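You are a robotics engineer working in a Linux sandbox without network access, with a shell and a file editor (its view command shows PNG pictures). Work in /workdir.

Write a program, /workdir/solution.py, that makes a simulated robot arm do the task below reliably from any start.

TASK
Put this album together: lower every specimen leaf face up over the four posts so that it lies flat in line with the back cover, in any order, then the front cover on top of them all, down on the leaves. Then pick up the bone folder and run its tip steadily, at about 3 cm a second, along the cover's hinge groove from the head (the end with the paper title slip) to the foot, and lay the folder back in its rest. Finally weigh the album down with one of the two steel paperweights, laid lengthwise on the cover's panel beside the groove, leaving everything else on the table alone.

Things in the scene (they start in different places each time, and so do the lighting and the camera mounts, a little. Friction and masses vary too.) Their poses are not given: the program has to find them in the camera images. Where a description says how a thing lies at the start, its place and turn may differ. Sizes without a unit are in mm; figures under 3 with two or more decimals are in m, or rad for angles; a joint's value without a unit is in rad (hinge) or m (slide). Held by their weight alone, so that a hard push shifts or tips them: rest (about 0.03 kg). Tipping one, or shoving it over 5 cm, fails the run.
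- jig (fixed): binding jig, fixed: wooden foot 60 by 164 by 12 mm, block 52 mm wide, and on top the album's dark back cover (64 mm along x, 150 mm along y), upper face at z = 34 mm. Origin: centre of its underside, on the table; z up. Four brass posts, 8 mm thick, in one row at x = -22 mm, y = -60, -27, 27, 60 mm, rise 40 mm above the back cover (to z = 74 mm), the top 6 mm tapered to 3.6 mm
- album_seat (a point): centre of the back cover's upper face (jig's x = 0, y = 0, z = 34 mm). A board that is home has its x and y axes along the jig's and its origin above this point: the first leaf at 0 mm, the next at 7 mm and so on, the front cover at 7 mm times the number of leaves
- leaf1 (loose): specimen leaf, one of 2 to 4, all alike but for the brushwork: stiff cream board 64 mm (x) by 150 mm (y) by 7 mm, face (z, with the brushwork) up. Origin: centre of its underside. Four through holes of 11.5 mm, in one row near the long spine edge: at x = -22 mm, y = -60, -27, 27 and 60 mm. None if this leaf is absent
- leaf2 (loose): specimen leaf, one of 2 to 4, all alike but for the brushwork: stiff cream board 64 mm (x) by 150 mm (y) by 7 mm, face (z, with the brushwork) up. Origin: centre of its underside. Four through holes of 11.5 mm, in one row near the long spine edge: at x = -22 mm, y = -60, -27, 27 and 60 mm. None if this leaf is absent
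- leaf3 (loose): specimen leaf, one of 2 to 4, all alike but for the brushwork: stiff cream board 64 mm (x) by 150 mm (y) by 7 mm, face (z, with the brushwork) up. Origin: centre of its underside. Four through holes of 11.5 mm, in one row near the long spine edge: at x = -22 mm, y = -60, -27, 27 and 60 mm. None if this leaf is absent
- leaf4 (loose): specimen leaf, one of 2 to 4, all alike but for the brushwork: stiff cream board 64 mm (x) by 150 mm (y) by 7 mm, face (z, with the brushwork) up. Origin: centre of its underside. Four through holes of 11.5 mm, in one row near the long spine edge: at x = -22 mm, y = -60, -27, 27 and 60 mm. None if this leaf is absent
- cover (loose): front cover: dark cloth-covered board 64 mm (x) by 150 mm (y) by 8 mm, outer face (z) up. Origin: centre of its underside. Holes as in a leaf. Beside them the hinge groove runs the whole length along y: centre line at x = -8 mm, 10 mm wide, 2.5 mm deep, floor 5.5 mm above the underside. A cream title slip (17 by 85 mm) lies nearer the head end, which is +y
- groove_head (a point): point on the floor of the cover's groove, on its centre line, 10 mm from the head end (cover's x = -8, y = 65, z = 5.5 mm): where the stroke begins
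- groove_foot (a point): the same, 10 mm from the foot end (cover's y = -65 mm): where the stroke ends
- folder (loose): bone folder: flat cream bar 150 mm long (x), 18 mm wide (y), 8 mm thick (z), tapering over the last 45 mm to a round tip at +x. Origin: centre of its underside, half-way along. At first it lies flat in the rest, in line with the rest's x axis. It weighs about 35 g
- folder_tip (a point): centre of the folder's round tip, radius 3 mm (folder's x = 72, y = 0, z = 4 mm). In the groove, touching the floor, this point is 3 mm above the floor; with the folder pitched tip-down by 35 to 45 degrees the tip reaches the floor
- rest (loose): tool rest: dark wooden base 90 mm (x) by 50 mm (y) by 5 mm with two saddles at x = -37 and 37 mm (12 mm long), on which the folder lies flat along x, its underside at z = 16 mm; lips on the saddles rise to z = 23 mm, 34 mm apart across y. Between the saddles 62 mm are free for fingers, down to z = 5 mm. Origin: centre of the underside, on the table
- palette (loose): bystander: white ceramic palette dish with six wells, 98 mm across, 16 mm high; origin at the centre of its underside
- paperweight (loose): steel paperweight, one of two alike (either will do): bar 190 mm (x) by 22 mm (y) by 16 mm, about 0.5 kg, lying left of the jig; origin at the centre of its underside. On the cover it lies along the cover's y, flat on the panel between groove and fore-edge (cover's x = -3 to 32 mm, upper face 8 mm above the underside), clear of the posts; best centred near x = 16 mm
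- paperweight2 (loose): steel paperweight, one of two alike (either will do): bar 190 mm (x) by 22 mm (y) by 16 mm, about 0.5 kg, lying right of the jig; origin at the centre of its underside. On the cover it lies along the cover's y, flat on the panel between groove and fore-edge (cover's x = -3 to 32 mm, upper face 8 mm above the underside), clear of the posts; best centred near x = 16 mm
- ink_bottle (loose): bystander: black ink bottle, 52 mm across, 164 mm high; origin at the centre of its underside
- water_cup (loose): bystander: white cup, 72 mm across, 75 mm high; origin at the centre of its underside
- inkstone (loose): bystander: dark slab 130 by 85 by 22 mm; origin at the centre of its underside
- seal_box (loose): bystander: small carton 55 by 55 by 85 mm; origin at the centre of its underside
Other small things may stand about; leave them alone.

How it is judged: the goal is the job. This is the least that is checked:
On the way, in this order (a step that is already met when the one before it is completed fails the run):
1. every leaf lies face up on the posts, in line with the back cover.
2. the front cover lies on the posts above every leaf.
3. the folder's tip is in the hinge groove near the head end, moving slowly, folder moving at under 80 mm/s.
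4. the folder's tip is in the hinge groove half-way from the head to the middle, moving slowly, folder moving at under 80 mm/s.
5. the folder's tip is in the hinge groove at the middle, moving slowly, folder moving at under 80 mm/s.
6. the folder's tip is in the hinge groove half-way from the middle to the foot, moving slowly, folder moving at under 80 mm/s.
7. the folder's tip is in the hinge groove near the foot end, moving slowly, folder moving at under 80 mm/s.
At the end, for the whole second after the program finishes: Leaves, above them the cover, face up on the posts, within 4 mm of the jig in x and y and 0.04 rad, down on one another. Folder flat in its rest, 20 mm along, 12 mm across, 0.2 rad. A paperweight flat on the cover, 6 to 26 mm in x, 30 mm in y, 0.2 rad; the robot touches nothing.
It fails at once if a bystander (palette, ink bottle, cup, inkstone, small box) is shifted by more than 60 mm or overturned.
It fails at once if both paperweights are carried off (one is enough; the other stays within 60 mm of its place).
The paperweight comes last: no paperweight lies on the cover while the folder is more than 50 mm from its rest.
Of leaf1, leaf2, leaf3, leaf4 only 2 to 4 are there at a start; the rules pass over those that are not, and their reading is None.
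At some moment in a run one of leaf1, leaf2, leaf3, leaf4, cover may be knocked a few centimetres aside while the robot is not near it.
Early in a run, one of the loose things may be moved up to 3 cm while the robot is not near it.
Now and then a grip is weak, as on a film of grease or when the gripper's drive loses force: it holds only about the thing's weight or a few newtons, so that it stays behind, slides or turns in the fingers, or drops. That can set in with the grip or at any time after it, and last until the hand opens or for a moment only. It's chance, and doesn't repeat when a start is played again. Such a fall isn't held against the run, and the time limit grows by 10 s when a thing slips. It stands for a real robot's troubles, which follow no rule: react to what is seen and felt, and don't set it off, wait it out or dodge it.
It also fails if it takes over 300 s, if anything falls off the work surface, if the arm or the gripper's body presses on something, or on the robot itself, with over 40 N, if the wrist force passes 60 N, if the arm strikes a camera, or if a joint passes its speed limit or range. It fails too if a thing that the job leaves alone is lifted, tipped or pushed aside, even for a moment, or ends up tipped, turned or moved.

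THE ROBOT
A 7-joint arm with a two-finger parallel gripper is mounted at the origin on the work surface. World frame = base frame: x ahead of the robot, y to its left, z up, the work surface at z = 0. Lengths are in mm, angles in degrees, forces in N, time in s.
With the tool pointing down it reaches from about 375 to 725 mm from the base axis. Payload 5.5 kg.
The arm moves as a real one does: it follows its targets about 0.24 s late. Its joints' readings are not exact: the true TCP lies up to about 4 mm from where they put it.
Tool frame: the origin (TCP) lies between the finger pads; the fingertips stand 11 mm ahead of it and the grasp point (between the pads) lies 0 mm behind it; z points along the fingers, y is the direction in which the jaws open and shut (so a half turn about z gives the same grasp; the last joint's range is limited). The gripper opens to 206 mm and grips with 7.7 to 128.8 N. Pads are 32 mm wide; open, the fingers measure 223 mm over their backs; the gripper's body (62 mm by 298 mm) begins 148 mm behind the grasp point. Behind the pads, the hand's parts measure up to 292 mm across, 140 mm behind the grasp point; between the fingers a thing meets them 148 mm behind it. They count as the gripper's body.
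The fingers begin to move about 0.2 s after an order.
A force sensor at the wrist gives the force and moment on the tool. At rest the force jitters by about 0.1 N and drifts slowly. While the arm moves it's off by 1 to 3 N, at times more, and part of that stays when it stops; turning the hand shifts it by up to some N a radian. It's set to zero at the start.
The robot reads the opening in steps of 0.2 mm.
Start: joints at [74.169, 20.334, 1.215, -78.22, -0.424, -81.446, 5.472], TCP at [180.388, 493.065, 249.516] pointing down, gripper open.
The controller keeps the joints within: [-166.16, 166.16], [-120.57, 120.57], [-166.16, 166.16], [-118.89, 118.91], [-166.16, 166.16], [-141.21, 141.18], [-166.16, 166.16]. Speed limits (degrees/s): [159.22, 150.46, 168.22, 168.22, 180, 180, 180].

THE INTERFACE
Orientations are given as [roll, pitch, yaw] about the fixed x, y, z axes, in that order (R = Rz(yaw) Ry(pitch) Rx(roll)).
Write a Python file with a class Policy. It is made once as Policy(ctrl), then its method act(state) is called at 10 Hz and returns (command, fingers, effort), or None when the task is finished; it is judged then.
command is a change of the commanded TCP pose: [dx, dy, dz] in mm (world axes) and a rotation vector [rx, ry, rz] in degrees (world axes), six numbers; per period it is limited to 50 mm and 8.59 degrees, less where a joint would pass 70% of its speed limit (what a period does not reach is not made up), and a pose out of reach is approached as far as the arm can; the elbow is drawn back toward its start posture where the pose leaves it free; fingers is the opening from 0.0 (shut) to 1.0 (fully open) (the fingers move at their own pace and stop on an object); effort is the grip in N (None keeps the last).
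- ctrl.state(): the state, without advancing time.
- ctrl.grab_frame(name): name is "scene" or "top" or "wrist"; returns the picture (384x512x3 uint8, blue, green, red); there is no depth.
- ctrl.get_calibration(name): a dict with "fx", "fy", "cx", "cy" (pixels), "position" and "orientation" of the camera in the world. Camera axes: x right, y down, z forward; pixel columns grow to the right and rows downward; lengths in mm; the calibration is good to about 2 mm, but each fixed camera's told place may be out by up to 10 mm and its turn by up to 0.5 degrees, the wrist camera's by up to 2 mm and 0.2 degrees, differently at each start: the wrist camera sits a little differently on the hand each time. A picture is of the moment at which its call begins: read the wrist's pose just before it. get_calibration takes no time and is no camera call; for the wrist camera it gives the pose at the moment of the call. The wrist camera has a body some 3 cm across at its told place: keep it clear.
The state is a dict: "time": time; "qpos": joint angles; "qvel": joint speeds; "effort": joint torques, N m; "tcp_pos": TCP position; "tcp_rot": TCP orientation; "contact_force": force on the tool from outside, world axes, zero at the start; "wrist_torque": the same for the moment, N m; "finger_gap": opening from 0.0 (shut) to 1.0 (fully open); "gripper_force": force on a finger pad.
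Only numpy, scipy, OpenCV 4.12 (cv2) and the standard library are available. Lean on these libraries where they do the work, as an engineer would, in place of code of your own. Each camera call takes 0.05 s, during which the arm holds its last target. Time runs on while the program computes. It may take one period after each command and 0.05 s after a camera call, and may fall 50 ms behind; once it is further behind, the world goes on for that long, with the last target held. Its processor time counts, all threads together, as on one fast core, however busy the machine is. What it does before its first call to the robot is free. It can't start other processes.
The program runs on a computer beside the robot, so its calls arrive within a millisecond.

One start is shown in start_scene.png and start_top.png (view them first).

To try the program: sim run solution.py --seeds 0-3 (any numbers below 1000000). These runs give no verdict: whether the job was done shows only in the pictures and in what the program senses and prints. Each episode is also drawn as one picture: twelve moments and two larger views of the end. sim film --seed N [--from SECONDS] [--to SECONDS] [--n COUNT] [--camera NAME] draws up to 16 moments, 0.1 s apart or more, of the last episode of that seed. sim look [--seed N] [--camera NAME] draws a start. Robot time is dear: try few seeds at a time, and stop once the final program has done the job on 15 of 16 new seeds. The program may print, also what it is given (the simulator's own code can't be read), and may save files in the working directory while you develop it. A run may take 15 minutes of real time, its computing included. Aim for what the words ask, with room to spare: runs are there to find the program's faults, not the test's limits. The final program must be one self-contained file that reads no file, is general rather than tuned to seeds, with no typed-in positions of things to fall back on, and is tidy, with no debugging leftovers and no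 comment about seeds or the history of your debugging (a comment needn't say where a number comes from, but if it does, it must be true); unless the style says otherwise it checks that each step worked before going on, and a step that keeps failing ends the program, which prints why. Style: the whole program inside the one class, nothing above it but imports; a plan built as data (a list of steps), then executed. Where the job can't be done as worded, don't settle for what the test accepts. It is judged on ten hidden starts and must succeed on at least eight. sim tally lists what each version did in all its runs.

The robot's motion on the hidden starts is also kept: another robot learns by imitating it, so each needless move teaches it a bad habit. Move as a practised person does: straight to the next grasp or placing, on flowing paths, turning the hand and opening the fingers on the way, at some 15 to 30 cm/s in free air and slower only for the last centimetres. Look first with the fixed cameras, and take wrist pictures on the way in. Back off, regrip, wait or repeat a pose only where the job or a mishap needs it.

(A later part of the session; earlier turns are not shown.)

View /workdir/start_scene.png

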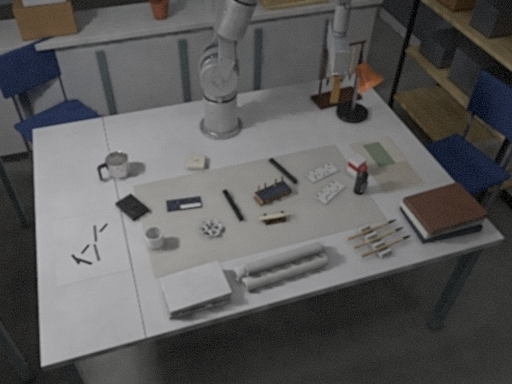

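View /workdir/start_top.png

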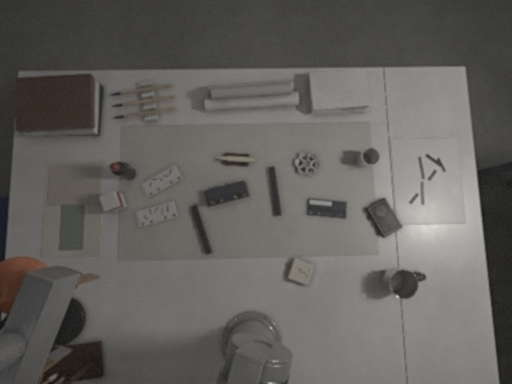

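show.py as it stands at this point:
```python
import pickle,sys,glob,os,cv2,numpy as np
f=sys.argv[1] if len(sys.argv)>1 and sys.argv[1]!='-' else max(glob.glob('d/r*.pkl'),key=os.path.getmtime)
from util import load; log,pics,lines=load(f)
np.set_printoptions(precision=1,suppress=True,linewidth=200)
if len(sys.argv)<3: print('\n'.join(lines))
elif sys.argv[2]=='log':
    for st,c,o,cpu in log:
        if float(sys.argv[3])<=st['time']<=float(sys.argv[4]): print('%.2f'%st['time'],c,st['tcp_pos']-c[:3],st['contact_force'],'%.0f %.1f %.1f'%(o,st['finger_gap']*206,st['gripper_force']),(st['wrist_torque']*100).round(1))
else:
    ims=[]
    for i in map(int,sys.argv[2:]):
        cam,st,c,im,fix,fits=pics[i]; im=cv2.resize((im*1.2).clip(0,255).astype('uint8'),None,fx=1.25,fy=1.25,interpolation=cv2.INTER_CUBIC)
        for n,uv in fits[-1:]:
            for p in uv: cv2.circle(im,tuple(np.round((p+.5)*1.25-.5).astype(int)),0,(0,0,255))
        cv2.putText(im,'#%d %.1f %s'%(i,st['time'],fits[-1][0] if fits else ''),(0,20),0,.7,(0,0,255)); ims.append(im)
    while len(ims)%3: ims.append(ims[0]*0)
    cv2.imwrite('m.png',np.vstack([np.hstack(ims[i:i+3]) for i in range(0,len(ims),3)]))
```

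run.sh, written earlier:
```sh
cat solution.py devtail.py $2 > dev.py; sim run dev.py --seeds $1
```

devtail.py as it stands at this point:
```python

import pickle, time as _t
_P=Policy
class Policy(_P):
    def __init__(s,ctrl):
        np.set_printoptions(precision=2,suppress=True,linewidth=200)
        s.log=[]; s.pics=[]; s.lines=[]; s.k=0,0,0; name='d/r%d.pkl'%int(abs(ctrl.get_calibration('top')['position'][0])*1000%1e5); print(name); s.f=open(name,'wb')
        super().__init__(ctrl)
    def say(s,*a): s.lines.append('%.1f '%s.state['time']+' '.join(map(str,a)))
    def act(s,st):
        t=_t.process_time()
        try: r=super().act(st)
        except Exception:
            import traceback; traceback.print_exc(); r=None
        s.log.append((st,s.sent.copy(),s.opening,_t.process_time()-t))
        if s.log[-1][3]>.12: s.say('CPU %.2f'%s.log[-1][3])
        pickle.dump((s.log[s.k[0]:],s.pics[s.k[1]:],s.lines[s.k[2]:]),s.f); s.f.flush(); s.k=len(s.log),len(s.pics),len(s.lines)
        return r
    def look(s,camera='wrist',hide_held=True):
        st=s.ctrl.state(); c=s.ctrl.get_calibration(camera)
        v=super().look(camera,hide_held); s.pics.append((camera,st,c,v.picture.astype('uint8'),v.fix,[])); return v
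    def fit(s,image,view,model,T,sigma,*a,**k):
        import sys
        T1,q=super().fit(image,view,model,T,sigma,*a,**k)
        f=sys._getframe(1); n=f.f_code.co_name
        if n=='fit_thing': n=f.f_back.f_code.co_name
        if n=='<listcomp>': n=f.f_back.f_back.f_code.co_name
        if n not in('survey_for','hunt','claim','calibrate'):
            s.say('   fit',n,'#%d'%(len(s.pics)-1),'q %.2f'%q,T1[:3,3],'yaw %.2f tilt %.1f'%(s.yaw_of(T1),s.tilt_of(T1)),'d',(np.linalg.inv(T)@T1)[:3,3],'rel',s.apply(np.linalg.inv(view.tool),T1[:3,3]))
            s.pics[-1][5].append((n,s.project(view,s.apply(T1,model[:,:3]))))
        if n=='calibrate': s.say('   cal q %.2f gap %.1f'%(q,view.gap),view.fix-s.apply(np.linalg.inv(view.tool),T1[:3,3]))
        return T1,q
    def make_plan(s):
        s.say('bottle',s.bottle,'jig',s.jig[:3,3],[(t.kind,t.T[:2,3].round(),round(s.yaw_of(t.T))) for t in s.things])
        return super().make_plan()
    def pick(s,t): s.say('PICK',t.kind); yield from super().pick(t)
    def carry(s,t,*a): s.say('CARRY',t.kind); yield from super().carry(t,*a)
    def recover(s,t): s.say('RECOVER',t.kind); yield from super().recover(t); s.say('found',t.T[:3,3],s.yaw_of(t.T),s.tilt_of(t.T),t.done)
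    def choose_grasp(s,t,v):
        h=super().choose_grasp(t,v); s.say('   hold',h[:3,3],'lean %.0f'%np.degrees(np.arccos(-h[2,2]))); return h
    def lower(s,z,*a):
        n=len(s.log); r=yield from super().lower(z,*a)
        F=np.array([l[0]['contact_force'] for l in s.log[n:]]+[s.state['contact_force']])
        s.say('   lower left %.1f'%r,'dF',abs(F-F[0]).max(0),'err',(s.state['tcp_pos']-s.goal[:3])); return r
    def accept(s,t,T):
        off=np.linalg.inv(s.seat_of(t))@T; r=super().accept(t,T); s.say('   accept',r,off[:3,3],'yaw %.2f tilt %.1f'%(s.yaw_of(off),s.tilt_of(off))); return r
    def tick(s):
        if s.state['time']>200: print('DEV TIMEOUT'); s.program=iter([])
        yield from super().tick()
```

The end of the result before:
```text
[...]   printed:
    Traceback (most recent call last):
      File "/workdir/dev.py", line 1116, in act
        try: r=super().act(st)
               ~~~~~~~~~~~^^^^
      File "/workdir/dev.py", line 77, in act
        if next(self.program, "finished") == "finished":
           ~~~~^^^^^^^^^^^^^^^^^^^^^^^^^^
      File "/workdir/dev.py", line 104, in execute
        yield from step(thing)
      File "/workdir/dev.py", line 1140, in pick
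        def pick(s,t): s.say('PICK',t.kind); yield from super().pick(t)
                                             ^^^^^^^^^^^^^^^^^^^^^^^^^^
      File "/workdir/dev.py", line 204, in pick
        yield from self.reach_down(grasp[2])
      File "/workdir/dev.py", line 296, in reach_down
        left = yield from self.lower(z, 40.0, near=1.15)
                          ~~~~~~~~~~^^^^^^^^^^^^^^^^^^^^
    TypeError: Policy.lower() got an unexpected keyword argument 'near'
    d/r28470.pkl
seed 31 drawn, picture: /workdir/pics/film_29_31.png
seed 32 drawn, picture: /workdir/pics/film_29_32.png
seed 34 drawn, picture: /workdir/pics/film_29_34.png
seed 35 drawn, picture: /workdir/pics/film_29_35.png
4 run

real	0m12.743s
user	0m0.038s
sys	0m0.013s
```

```bash
cd /workdir && sed -i 's/def lower(s,z,\*a):/def lower(s,z,*a,**k):/; s/super().lower(z,\*a)/super().lower(z,*a,**k)/' devtail.py && time sh run.sh 31,32,34,35 drop.py
```

```text
seed 31: ran (29.74 s, 0.54 s of it while the program computed)
  peaks (forces smoothed over 0.04 s; joint_speed as a share of its limit): {'wrist_N': 38.75, 'joint_speed': 0.26}
  printed:
    d/r15172.pkl
    10.2 forced drop leaf [ 602. -108.   94.]
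    10.9 s: thread leaf: it slipped out of the fingers
    27.6 forced drop cover [ 601. -111.   97.]
    28.3 s: thread cover: it slipped out of the fingers
    28.4 s: giving up: the hand pressed too hard
seed 32: ran (131.72 s, 9.18 s of it while the program computed)
  peaks (forces smoothed over 0.04 s; joint_speed as a share of its limit): {'wrist_N': 16.0, 'joint_speed': 0.63}
  printed:
    d/r27531.pkl
    8.3 forced drop leaf [ 492. -223.  106.]
    9.0 s: thread leaf: it slipped out of the fingers
    35.8 forced drop cover [548. -73. 103.]
    36.2 s: thread cover: it has turned in the fingers
    54.5 forced drop folder [560.  54. 107.]
    55.2 s: crease folder: it slipped out of the fingers
    65.6 s: crease folder: the tip did not meet the groove's floor
    80.6 s: crease folder: the tip did not meet the groove's floor
    91.0 s: pick folder: it does not sit right in the fingers
    114.9 forced drop weight [472. 129. 109.]
    115.7 s: weigh_down weight: it slipped out of the fingers
    122.1 s: pick weight: the fingers closed to 1 mm
    130.3 s: album of 3 leaves finished
seed 34: ran (15.41 s, 0.56 s of it while the program computed)
  peaks (forces smoothed over 0.04 s; joint_speed as a share of its limit): {'wrist_N': 58.71, 'joint_speed': 0.44}
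  printed:
    d/r8757.pkl
    8.0 forced drop leaf [ 593. -233.  106.]
    8.7 s: thread leaf: it slipped out of the fingers
    13.8 s: pick leaf: the fingers closed to 1 mm
    14.1 s: giving up: the hand pressed too hard
seed 35: stopped at 12.63 s: the force at the wrist passed 60 N (12.63 s, 0.57 s of it while the program computed)
  peaks (forces smoothed over 0.04 s; joint_speed as a share of its limit): {'wrist_N': 95.41, 'joint_speed': 0.31}
  printed:
    d/r28470.pkl
    9.2 forced drop leaf [529. -37. 106.]
    9.8 s: thread leaf: it slipped out of the fingers
seed 31 drawn, picture: /workdir/pics/film_33_31.png
seed 32 drawn, picture: /workdir/pics/film_33_32.png
seed 34 drawn, picture: /workdir/pics/film_33_34.png
seed 35 drawn, picture: /workdir/pics/film_33_35.png
4 run

real	4m11.953s
user	0m0.034s
sys	0m0.012s
```

```bash
cd /workdir && python3 show.py d/r15172.pkl log 27.2 30; python3 show.py d/r8757.pkl | awk '$1>8' | cut -c1-170;  python3 show.py d/r8757.pkl log 12.3 15; python3 show.py d/r28470.pkl | awk '$1>8' | cut -c1-170;  python3 show.py d/r28470.pkl log 11 15; python3 show.py d/r27531.pkl | awk '$1>54' | cut -c1-170
```

```text
27.24 [ 600.9 -109.1   94.3  180.    -0.    88.6] [ -9.9 -18.1  17.2] [-0.2 -0.3 -0.6] 0 63.8 15.0 [10.8  0.  -1.5]
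27.34 [ 600.9 -109.1   94.3  180.    -0.    88.6] [-4.7 -7.9 13.7] [-0.1  1.  -1.1] 0 63.8 15.0 [ 13.5 -11.3  -0.9]
27.44 [ 600.9 -109.1   94.3  180.    -0.    88.6] [-3.8 -2.3  7.7] [-0.6  0.5 -2.2] 0 63.8 15.0 [12.1  5.6  0.2]
27.54 [ 600.9 -109.1   93.1  180.    -0.    88.6] [-1.2 -1.2  4.9] [ 0.1  0.2 -1.9] 0 63.8 15.0 [ 2.4 -1.5 -1.1]
27.64 [ 600.9 -109.1   89.5  180.    -0.    88.6] [ 0.  -1.4  7. ] [-0.1 -0.9 -0.9] 0 63.8 15.0 [ 0.4  2.  -1.2]
27.74 [ 600.9 -109.1   84.3  180.    -0.    88.6] [ 0.7 -1.4 11.7] [-0.3 -0.1 -0.6] 0 63.8 15.0 [-1.6  1.3 -1.8]
27.84 [ 600.9 -109.1   78.1  180.    -0.    88.6] [ 0.7 -1.  16.2] [-0.1 -0.7  0.3] 0 63.8 15.0 [0.4 2.6 0.2]
27.94 [ 600.9 -109.1   71.9  180.    -0.    88.6] [ 0.7 -0.3 18.8] [0.4 0.7 1. ] 0 67.4 0.0 [0.7 1.8 0. ]
28.04 [ 600.9 -109.1   66.6  180.    -0.    88.6] [ 0.6  0.5 18.9] [ 0.  1. -0.] 0 67.9 0.0 [ 0.6  1.4 -0.8]
28.14 [ 600.9 -109.1   63.1  180.    -0.    88.6] [ 0.5  1.3 16.4] [-1.1 -0.5  0.3] 0 67.9 0.0 [ 0.8  1.9 -0.1]
28.24 [ 600.9 -109.1   61.9  180.    -0.    88.6] [ 0.4  2.  11.6] [-0.5  0.   0.8] 0 67.9 0.0 [ 1.   2.3 -0.2]
28.34 [ 600.9 -109.1   88.3  180.    -0.    88.6] [  0.4   2.5 -20. ] [ 0.1  0.4 -0.6] 75 52.2 0.0 [-0.2  1.2 -0.5]
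28.44 [ 600.9 -109.1   88.3  180.    -0.    88.6] [ -0.4   2.2 -23.2] [-29.8   4.9  53.4] 75 28.1 26.5 [166.1 967.    9.7]
8.7 RECOVER leaf
10.1    accept False [ 129.34 -187.35  -23.65] yaw 16.35 tilt 18.2
10.1 found [ 578.39 -163.82    8.51] 21.347023265911 18.159366481575084 False
10.1 PICK leaf
10.1 CPU 0.13
10.9    fit sight #9 q 1.00 [ 579.07 -163.55    9.08] yaw 21.31 tilt 18.3 d [0.52 0.01 0.78] rel [-36.09  39.27  99.98]
10.9    hold [ 0.  40.  12.9] lean 0
11.6    cal q 0.97 gap 92.0 [ 0.95  1.59 -1.07]
11.6    fit refine #10 q 0.99 [ 579.34 -163.79    8.52] yaw 21.17 tilt 18.3 d [ 0.32 -0.33 -0.48] rel [-34.42  21.29  64.68]
12.8    lower left 0.9 dF [1.19 0.74 1.77] err [0.17 0.37 0.9 ]
13.8 RECOVER leaf
12.31 [ 568.6 -125.    25.6  198.3    0.2  111.2] [-0.2  0.3 11.8] [ 0.2 -0.5 -0.2] 77 77.0 0.0 [ 28.1 -68.3  -0.8]
12.41 [ 568.6 -125.    24.6  198.3    0.2  111.2] [0.5 0.3 9.3] [ 0.6 -0.2  0.5] 77 77.0 0.0 [ 27.5 -67.5   0.8]
12.51 [ 568.6 -125.    24.6  198.3    0.2  111.2] [0.6 0.3 5.9] [ 0.  -0.4  0.6] 77 77.0 0.0 [ 28.1 -67.    0.8]
12.61 [ 568.6 -125.    24.6  198.3    0.2  111.2] [0.2 0.3 3.1] [-0.4 -0.3  0.1] 77 77.0 0.0 [ 26.9 -66.1   0. ]
12.71 [ 568.6 -125.    24.6  198.3    0.2  111.2] [-0.   0.4  1.4] [-0.3  0.   0.2] 77 77.0 0.0 [ 27.7 -67.7  -0.8]
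12.81 [ 568.6 -125.    24.9  198.3    0.2  111.2] [0.2 0.4 0.6] [-0.1 -0.  -0.1] 0 77.0 0.0 [ 27.8 -65.4  -0.2]
12.91 [ 568.6 -125.    24.9  198.3    0.2  111.2] [0.3 0.3 0.5] [-0.1 -0.1 -0.3] 0 77.0 0.0 [ 28.1 -66.5   0.8]
13.01 [ 568.6 -125.    24.9  198.3    0.2  111.2] [0.3 0.3 0.5] [-0.3 -0.1 -0.1] 0 77.0 0.0 [ 27.4 -64.8   1.1]
13.11 [ 568.6 -125.    24.9  198.3    0.2  111.2] [0.3 0.4 0.5] [-0.  -0.4  0. ] 0 61.2 0.0 [ 25.6 -67.9   1.9]
13.21 [ 568.6 -125.    24.9  198.3    0.2  111.2] [0.2 0.4 0.4] [ 0.1 -0.4 -0.1] 0 36.7 0.0 [ 27.6 -65.3  -0.2]
13.31 [ 568.6 -125.    24.9  198.3    0.2  111.2] [0.1 0.4 0.4] [0.1 0.  0.3] 0 11.1 0.1 [ 28.9 -68.5   0.1]
13.41 [ 568.6 -125.    24.9  198.3    0.2  111.2] [0.  0.4 0.3] [-0.   0.1  0.1] 0 1.4 0.1 [ 27.4 -68.9  -0.1]
13.51 [ 568.6 -125.    24.9  198.3    0.2  111.2] [-0.   0.4  0.3] [0.1 0.  0.4] 0 0.5 0.2 [ 27.8 -70.9  -0.8]
13.61 [ 568.6 -125.    24.9  198.3    0.2  111.2] [-0.1  0.4  0.3] [0.1 0.1 0.4] 0 0.5 0.2 [ 30.  -70.7   0.7]
13.71 [ 568.6 -125.    24.9  198.3    0.2  111.2] [-0.1  0.4  0.3] [0.2 0.4 0.5] 0 0.5 0.3 [ 30.2 -69.    0.3]
13.81 [ 568.6 -125.    24.9  198.3    0.2  111.2] [-0.1  0.4  0.3] [ 0.3 -0.2  0.4] 75 0.5 0.3 [ 28.8 -70.2   0.6]
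13.91 [ 568.6 -125.    24.9  198.3    0.2  111.2] [-0.2  0.4  0.2] [0.3 0.3 0.6] 75 0.5 0.4 [ 29.  -69.9   0.6]
14.01 [ 568.6 -125.    24.9  198.3    0.2  111.2] [-0.2  0.4  0.2] [0.3 0.2 0.8] 75 0.5 0.5 [ 29.2 -69.8   0.4]
14.11 [ 568.6 -125.    24.9  198.3    0.2  111.2] [-0.3 -0.2  0.6] [-2.5  3.9 62.9] 75 13.9 30.2 [-101.7  461.4  -38.3]
9.0    fit check_hold #8 q 0.95 [529.8  -69.05  94.51] yaw 9.87 tilt 0.9 d [0.01 0.25 0.56] rel [-0.15 -0.13 11.55]
9.8 RECOVER leaf
11.2    accept False [ 74.7  -13.98 -32.09] yaw -9.35 tilt 0.0
11.2 found [606.42  21.49   0.1 ] 5.866645391478233 0.0 False
11.2 PICK leaf
11.2 CPU 0.14
11.9    fit sight #10 q 0.96 [606.3   21.92   0.1 ] yaw 5.92 tilt 0.0 d [-0.08  0.44  0.  ] rel [ -6.01  35.04 118.62]
11.9    fit sight #10 q 0.96 [606.3   21.92   0.1 ] yaw 5.92 tilt 0.0 d [-0.08  0.44  0.  ] rel [ -6.01  35.04 118.62]
11.9    hold [ 0.   0.  12.9] lean 0
12.1    cal q 1.00 gap 92.0 [ 0.96  0.74 -2.13]
12.1    fit refine #11 q 0.99 [606.27  22.29   1.74] yaw 5.83 tilt 0.0 d [0.01 0.38 3.54] rel [ -2.31   4.16 103.56]
12.1    fit refine #11 q 0.99 [606.3   22.11   0.7 ] yaw 5.86 tilt 0.0 d [0.02 0.19 0.  ] rel [ -2.5    4.17 104.6 ]
11.05 [531.1  16.4 150.  180.   -0.  105.2] [ 1.8  0.3 -6. ] [ 0.5 -0.2  0.8] 170 115.3 0.0 [ 1.4 -0.1 -0. ]
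11.15 [534.8  16.6 146.2 180.   -0.  104.7] [-1.9  0.1  2.4] [0.5 0.6 0.3] 92 140.7 0.0 [ 0.4  0.1 -0.2]
11.38 [545.3  17.3 136.2 180.   -0.  103.4] [-14.5  -0.6  13.5] [-0.1  0.1  0.1] 92 169.5 0.0 [ 0.6  3.8 -1.1]
11.47 [560.4  18.4 123.8 180.   -0.  101.6] [-28.4  -1.6  26.6] [-0.1 -0.5  0.4] 92 169.9 0.0 [1.8 4.9 1.2]
11.57 [577.2  19.5 113.8 180.   -0.   99.5] [-42.1  -2.6  34.8] [-2.8 -0.4  0.9] 92 154.1 0.0 [-2.8 21.8  1.4]
11.68 [592.2  20.5 110.  180.   -0.   97.6] [-47.7  -2.4  30.4] [-2.1 -0.2  1.6] 92 129.7 0.0 [-1.3  8.1  0. ]
11.78 [602.7  21.2 106.4 180.   -0.   96.3] [-45.6  -1.5  22.3] [-1.2  0.1 -2.6] 92 104.2 0.0 [-0.   1.8 -0.8]
11.88 [606.4  21.6  93.6 180.    0.   95.9] [-35.2  -0.1  25.3] [ 0.   1.1 -3.2] 92 93.4 0.0 [ 0.8  4.9 -0.4]
12.03 [606.3  21.8  75.2 180.    0.   95.9] [-11.8   1.9  35.3] [ 2.   0.1 -1.2] 92 92.0 0.0 [  3.7 -14.5   0.6]
12.12 [606.3  22.   57.7 180.    0.   95.9] [-4.8  1.9 47.6] [1.6 0.5 1.2] 77 92.0 0.0 [  3.3 -20.7  -0.8]
12.28 [606.3  22.1  43.3 180.    0.   95.9] [-0.3  1.2 46.5] [0.7 1.  0.5] 77 92.0 0.0 [-0.6 -9.1  1.2]
12.38 [606.3  22.1  32.9 180.    0.   95.9] [ 0.4  0.9 44.1] [-0.2  0.2 -0.3] 77 92.0 0.0 [-0.3 -1.9 -0.3]
12.47 [606.3  22.1  27.6 180.    0.   95.9] [-0.1  1.1 34.7] [-0.3 -0.9 -1.1] 77 80.3 0.0 [-0.5 -1.7 -1.3]
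12.57 [606.3  22.1  24.8 180.    0.   95.9] [-1.   1.3 23.2] [ 1.4 -0.7 -2.2] 77 77.5 0.0 [0.7 0.1 0.2]
55.2 RECOVER folder
56.9    accept False [-70.5  129.91   8.73] yaw 11.87 tilt 24.0
56.9 found [552.5  -11.89  21.55] 107.49047779487233 24.000194462997797 False
56.9 PICK folder
56.9 CPU 1.82
59.0    fit sight #43 q 0.91 [551.65  -9.68  22.61] yaw 107.47 tilt 24.0 d [ 2.59  0.14 -0.  ] rel [-34.67  -3.65  92.56]
59.0    fit sight #43 q 0.97 [551.93 -10.98  18.02] yaw 107.47 tilt 24.0 d [1.14 0.27 0.  ] rel [-36.83  -3.47  96.81]
59.0    fit sight #43 q 0.89 [551.41  -8.09  27.31] yaw 107.50 tilt 24.0 d [ 4.32 -0.1  -0.  ] rel [-32.22  -3.77  88.24]
59.0    fit sight #43 q 0.86 [552.29 -12.64  13.27] yaw 107.49 tilt 24.0 d [-0.71  0.42 -0.  ] rel [-39.38  -3.25 101.16]
59.0    fit sight #43 q 0.62 [552.77 -11.11  29.84] yaw 107.74 tilt 24.0 d [ 0.72 -0.5  -0.  ] rel [-34.85  -2.83  85.15]
59.0    fit sight #43 q 0.85 [552.6  -14.18   8.58] yaw 107.52 tilt 24.0 d [-2.43  0.59  0.  ] rel [-41.8   -3.06 105.48]
59.0    fit sight #43 q 0.82 [552.81 -15.72   3.9 ] yaw 107.77 tilt 24.0 d [-4.1   0.85  0.  ] rel [-44.2   -2.98 109.78]
59.0    hold [ 0.   0.  13.2] lean 0
59.3    fit refine #44 q 0.85 [552.51  -8.92  18.79] yaw 107.12 tilt 24.0 d [ 1.95 -1.17 -0.  ] rel [-24.38  -2.32  85.32]
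60.7    lower left 1.1 dF [1.12 0.56 3.28] err [0.46 1.37 1.05]
61.0    fit pick #45 q 0.97 [553.    -5.22  20.27] yaw 107.17 tilt 24.0 d [ 3.7  -1.56  0.  ] rel [ 2.8   1.   13.68]
61.0 CARRY folder
62.8    fit check_hold #46 q 0.70 [558.08  83.23 131.34] yaw 94.52 tilt 17.5 d [ 0.13 -0.05  0.03] rel [ 2.92  0.05 13.66]
63.3    fit aim #47 q 0.77 [572.1  119.78  55.29] yaw -6.55 tilt 0.0 d [2.12 0.8  1.93] rel [49.18  4.41 77.64]
64.0    fit aim #48 q 0.76 [571.87 120.3   55.7 ] yaw -6.37 tilt 0.0 d [-0.29  0.49  0.41] rel [32.45  3.04 62.47]
65.6 RECOVER folder
70.4    lower left 1.0 dF [1.84 1.49 1.31] err [0.17 0.37 1.  ]
72.3    accept False [-68.32 127.52  15.7 ] yaw 10.53 tilt 24.0
72.3 found [554.66  -9.48  28.52] 106.1491197339086 24.00000359497885 False
72.3 PICK folder
72.3 CPU 1.76
74.1    fit sight #50 q 0.71 [554.37 -10.48  28.13] yaw 105.96 tilt 24.0 d [-0.97  0.56 -0.  ] rel [-16.08  -0.11 110.62]
74.1    fit sight #50 q 0.84 [554.39 -10.42  24.15] yaw 105.91 tilt 24.0 d [-0.91  0.52 -0.  ] rel [-16.41  -0.08 114.58]
74.1    fit sight #50 q 0.66 [554.35 -10.51  32.12] yaw 106.05 tilt 24.0 d [-0.99  0.58 -0.  ] rel [-15.72  -0.12 106.65]
74.1    fit sight #50 q 0.89 [554.46 -10.33  20.18] yaw 105.91 tilt 24.0 d [-0.83  0.42 -0.  ] rel [-16.72   0.   118.54]
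74.1    fit sight #50 q 0.53 [554.4  -10.52  36.11] yaw 106.23 tilt 24.0 d [-1.01  0.54 -0.  ] rel [-15.35  -0.06 102.67]
74.1    fit sight #50 q 0.96 [554.6  -10.4   16.14] yaw 105.89 tilt 24.0 d [-0.95  0.31  0.  ] rel [-17.22   0.1  122.56]
74.1    fit sight #50 q 0.80 [554.69 -10.32  12.16] yaw 105.91 tilt 24.0 d [-0.89  0.2   0.  ] rel [-17.56   0.19 126.52]
74.1    hold [ 0.   0.  13.2] lean 0
74.5    fit refine #51 q 0.82 [555.04  -9.26  16.58] yaw 105.92 tilt 24.0 d [ 1.07 -0.74  0.  ] rel [-21.94   0.59  89.62]
75.8    lower left 1.1 dF [0.99 0.88 3.14] err [0.52 1.43 1.12]
76.1    fit pick #52 q 0.82 [555.3   -4.67  18.52] yaw 105.92 tilt 24.0 d [ 4.75 -1.51  0.  ] rel [ 3.91  1.03 13.6 ]
76.1 CARRY folder
78.0    fit check_hold #53 q 0.61 [560.68  91.65 131.55] yaw 93.30 tilt 21.3 d [ 0.16 -0.13  0.28] rel [ 4.07  0.13 13.32]
78.3    fit aim #54 q 0.81 [572.49 121.87  54.48] yaw -6.50 tilt 0.0 d [2.27 2.92 1.12] rel [52.7   4.76 76.1 ]
79.1    fit aim #55 q 0.86 [572.16 123.02  55.76] yaw -6.24 tilt 0.0 d [-0.45  1.11  1.28] rel [33.97  3.79 60.67]
80.6 RECOVER folder
85.3    lower left 1.0 dF [1.34 3.07 1.47] err [0.17 0.38 1.  ]
87.2    accept False [-68.44 125.62  15.45] yaw 10.83 tilt 24.0
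87.2 found [556.56  -9.41  28.27] 106.44739405811042 24.000004851310894 False
87.2 PICK folder
87.2 CPU 1.66
89.0    fit sight #57 q 0.69 [556.4  -10.53  27.81] yaw 106.08 tilt 24.0 d [-1.12  0.46 -0.  ] rel [-16.59   0.15 109.88]
89.0    fit sight #57 q 0.89 [556.34 -10.41  23.87] yaw 105.97 tilt 24.0 d [-0.98  0.49 -0.  ] rel [-16.83   0.11 113.81]
89.0    fit sight #57 q 0.56 [556.43 -10.53  31.81] yaw 106.35 tilt 24.0 d [-1.14  0.43 -0.  ] rel [-16.21   0.19 105.9 ]
89.0    fit sight #57 q 0.91 [556.48 -10.56  19.79] yaw 105.85 tilt 24.0 d [-1.18  0.4   0.  ] rel [-17.41   0.19 117.85]
89.0    fit sight #57 q 0.48 [556.44 -10.55  35.8 ] yaw 106.51 tilt 24.0 d [-1.16  0.43 -0.  ] rel [-15.85   0.2  101.92]
89.0    fit sight #57 q 0.94 [556.55 -10.48  15.82] yaw 105.82 tilt 24.0 d [-1.11  0.31  0.  ] rel [-17.74   0.28 121.82]
89.0    fit sight #57 q 0.81 [556.54 -10.45  11.83] yaw 105.93 tilt 24.0 d [-1.08  0.3   0.  ] rel [-18.09   0.27 125.79]
89.0    hold [ 0.   0.  13.2] lean 0
89.4    fit refine #58 q 0.83 [556.86  -9.28  16.29] yaw 106.28 tilt 24.0 d [ 1.16 -0.63 -0.  ] rel [-22.     0.84  88.8 ]
90.7    lower left 1.1 dF [2.53 1.89 2.08] err [0.46 1.27 1.06]
91.0    fit pick #59 q 0.44 [558.41  -8.84  16.31] yaw 106.28 tilt 24.0 d [ 0.   -1.61  0.  ] rel [-0.92  1.08 13.6 ]
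91.0 RECOVER folder
93.0    accept False [-69.16 125.22  14.46] yaw 10.60 tilt 24.0
93.0 found [557.02 -10.09  27.28] 106.22429430397483 24.00000968630336 False
93.0 PICK folder
93.0 CPU 1.75
94.9    fit sight #61 q 0.82 [555.94  -8.22  28.21] yaw 105.92 tilt 24.0 d [ 2.3   0.52 -0.  ] rel [-10.36   0.42 109.48]
94.9    fit sight #61 q 0.94 [556.47 -10.01  23.38] yaw 105.79 tilt 24.0 d [ 0.25  0.51 -0.  ] rel [-12.69   0.4  114.11]
94.9    fit sight #61 q 0.71 [555.51  -6.68  32.93] yaw 106.12 tilt 24.0 d [ 4.05  0.5  -0.  ] rel [ -8.31   0.46 104.94]
94.9    fit sight #61 q 0.94 [556.85 -11.03  18.9 ] yaw 105.67 tilt 24.0 d [-0.93  0.42  0.  ] rel [-14.2    0.47 118.46]
94.9    fit sight #61 q 0.48 [556.68 -10.62  35.1 ] yaw 106.22 tilt 24.0 d [-0.45  0.48 -0.  ] rel [-12.19   0.44 102.38]
94.9    fit sight #61 q 0.83 [557.43 -12.79  14.08] yaw 105.70 tilt 24.0 d [-2.96  0.36 -0.  ] rel [-16.51   0.51 123.08]
94.9    fit sight #61 q 0.81 [557.78 -14.35   9.36] yaw 105.96 tilt 24.0 d [-4.71  0.47 -0.  ] rel [-18.56   0.38 127.62]
94.9    hold [ 0.   0.  13.2] lean 0
95.3    fit refine #62 q 0.91 [556.72  -8.35  24.06] yaw 106.03 tilt 24.0 d [ 1.67 -0.69 -0.  ] rel [-17.11   0.84  80.72]
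96.6    lower left 1.0 dF [1.36 1.66 1.54] err [0.42 1.13 1.03]
96.9    fit pick #63 q 0.90 [557.79  -7.44  24.33] yaw 105.82 tilt 24.0 d [ 0.64 -1.28  0.  ] rel [-0.66  0.51 13.55]
96.9 CARRY folder
98.8    fit check_hold #64 q 0.89 [561.63  90.34 130.73] yaw 93.31 tilt 21.0 d [ 0.13 -0.16  0.46] rel [-0.53  0.16 13.09]
99.1    fit aim #65 q 0.75 [572.59 121.5   53.81] yaw -6.58 tilt 0.0 d [2.41 2.56 0.45] rel [48.61  4.53 76.65]
99.9    fit aim #66 q 0.88 [572.15 122.68  55.37] yaw -6.38 tilt 0.0 d [-0.57  1.12  1.56] rel [29.7   3.61 60.27]
106.0    fit check_hold #67 q 0.66 [555.06   5.26  98.48] yaw 87.89 tilt 39.4 d [ 0.03 -0.2   0.27] rel [-0.63  0.2  13.28]
106.0 CARRY folder
107.1    fit check_hold #68 q 0.92 [607.89  28.61 136.04] yaw 91.44 tilt 21.8 d [-0.28 -0.1   0.12] rel [-0.94  0.1  13.43]
108.7    lower left 1.3 dF [1.02 3.08 1.06] err [0.1  0.39 1.29]
109.5    fit release #69 q 0.99 [675.71  72.11  14.71] yaw 96.46 tilt 0.1 d [ 0.63 -0.81 -0.  ] rel [ 2.07  3.56 39.2 ]
109.5    accept True [ 1.03 -0.94  1.89] yaw 0.84 tilt 0.1
109.5 PICK weight
111.1    fit sight #70 q 0.55 [406.22 121.52  -0.  ] yaw 164.29 tilt 0.0 d [ 1.42 -1.17 -0.  ] rel [ 31.67  -2.29 107.45]
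111.1    fit sight #70 q 0.94 [405.01 128.53  -0.  ] yaw 164.06 tilt 0.0 d [ 0.36 -1.65 -0.  ] rel [ 35.5    3.71 107.44]
111.1    hold [ 0.  0. 15.] lean 0
111.4    fit refine #71 q 0.99 [408.93 128.01  -3.3 ] yaw 163.69 tilt 0.0 d [-3.91 -0.57  0.  ] rel [ 4.19  4.62 89.29]
113.0    lower left 0.7 dF [1.85 1.62 1.27] err [-0.89 -0.06  0.73]
113.3    fit pick #72 q 0.98 [408.73 127.09  -3.31] yaw 163.26 tilt 0.0 d [-0.07  0.93 -0.  ] rel [-1.75  0.12 14.99]
113.3 CARRY weight
115.4    fit check_hold #73 q 0.42 [542.46 125.89  94.62] yaw 104.01 tilt 0.3 d [1.77 0.03 0.09] rel [ 0.02 -0.03 14.9 ]
115.7 RECOVER weight
116.7    accept False [-31.29 -85.25  -3.07] yaw -20.95 tilt 40.0
116.7 found [504.72 158.29  58.28] -117.57641454420644 39.99999773479148 False
116.7 PICK weight
116.7 CPU 2.02
119.3    fit sight #75 q 0.48 [500.69 160.13  58.57] yaw -117.42 tilt 40.0 d [-0.   -4.44  0.  ] rel [-24.58 -16.59  77.56]
119.3    fit sight #75 q 0.49 [500.42 160.25  54.59] yaw -117.32 tilt 40.0 d [-0.   -4.74 -0.  ] rel [-26.33 -16.66  81.14]
119.3    fit sight #75 q 0.51 [500.96 160.01  62.55] yaw -117.30 tilt 40.0 d [-0.   -4.14 -0.  ] rel [-22.83 -16.54  73.97]
119.3    fit sight #75 q 0.50 [500.19 160.38  50.62] yaw -117.38 tilt 40.0 d [-0.03 -5.   -0.  ] rel [-28.06 -16.67  84.72]
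119.3    fit sight #75 q 0.50 [501.16 159.92  66.54] yaw -117.34 tilt 40.0 d [-0.   -3.93  0.  ] rel [-21.07 -16.55  70.39]
119.3    fit sight #75 q 0.52 [499.96 160.48  46.64] yaw -117.56 tilt 40.0 d [-0.03 -5.25 -0.  ] rel [-29.82 -16.69  88.31]
119.3    fit sight #75 q 0.55 [499.12 159.56  41.67] yaw -117.64 tilt 40.0 d [ 1.52 -5.57 -0.  ] rel [-33.06 -16.92  92.27]
119.3    hold [ 0.  0. 15.] lean 0
119.5    fit refine #76 q 0.51 [497.62 160.25  41.78] yaw -117.95 tilt 40.0 d [ 0.   -1.66 -0.  ] rel [-46.    -2.69  84.82]
121.1    lower left 1.1 dF [1.52 1.04 2.61] err [0.09 0.36 1.08]
122.1 RECOVER weight
124.1    accept False [  8.21 100.6  -64.79] yaw -17.01 tilt 0.0
124.1 found [486.81 137.14  -3.43] 66.36850335602149 0.0 False
124.1 PICK weight
124.1 CPU 0.13
124.5    fit sight #78 q 0.98 [486.9  136.95  -3.43] yaw 66.53 tilt 0.0 d [-0.13 -0.15  0.  ] rel [-23.67   0.35 150.95]
124.5    fit sight #78 q 0.98 [486.9  136.95  -3.43] yaw 66.53 tilt 0.0 d [-0.13 -0.15  0.  ] rel [-23.67   0.35 150.95]
124.5    hold [ 0.  0. 15.] lean 0
124.8    fit refine #79 q 1.00 [487.4  137.62  -3.37] yaw 66.52 tilt 0.0 d [ 0.81 -0.19  0.  ] rel [ -2.15   0.37 111.39]
126.3    lower left 1.0 dF [0.56 2.46 1.66] err [-0.07  0.31  0.96]
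126.6    fit pick #80 q 0.98 [487.85 138.59  -3.37] yaw 66.21 tilt 0.0 d [ 1.07 -0.03 -0.  ] rel [ 0.47  0.14 15.63]
126.6 CARRY weight
127.7    fit check_hold #81 q 0.93 [516.29 134.14  93.06] yaw 71.38 tilt 0.7 d [-0.06 -0.25 -1.15] rel [ 0.4   0.25 16.79]
129.5    lower left 1.0 dF [0.57 0.67 0.76] err [ 0.31 -0.64  0.96]
130.3    fit release #82 q 0.73 [588.44 117.    62.61] yaw 83.10 tilt 0.1 d [ 0.49 -2.3  -0.  ] rel [ 1.38  4.   37.62]
130.3    accept True [-0.07 -2.67  1.26] yaw -0.28 tilt 0.1
```

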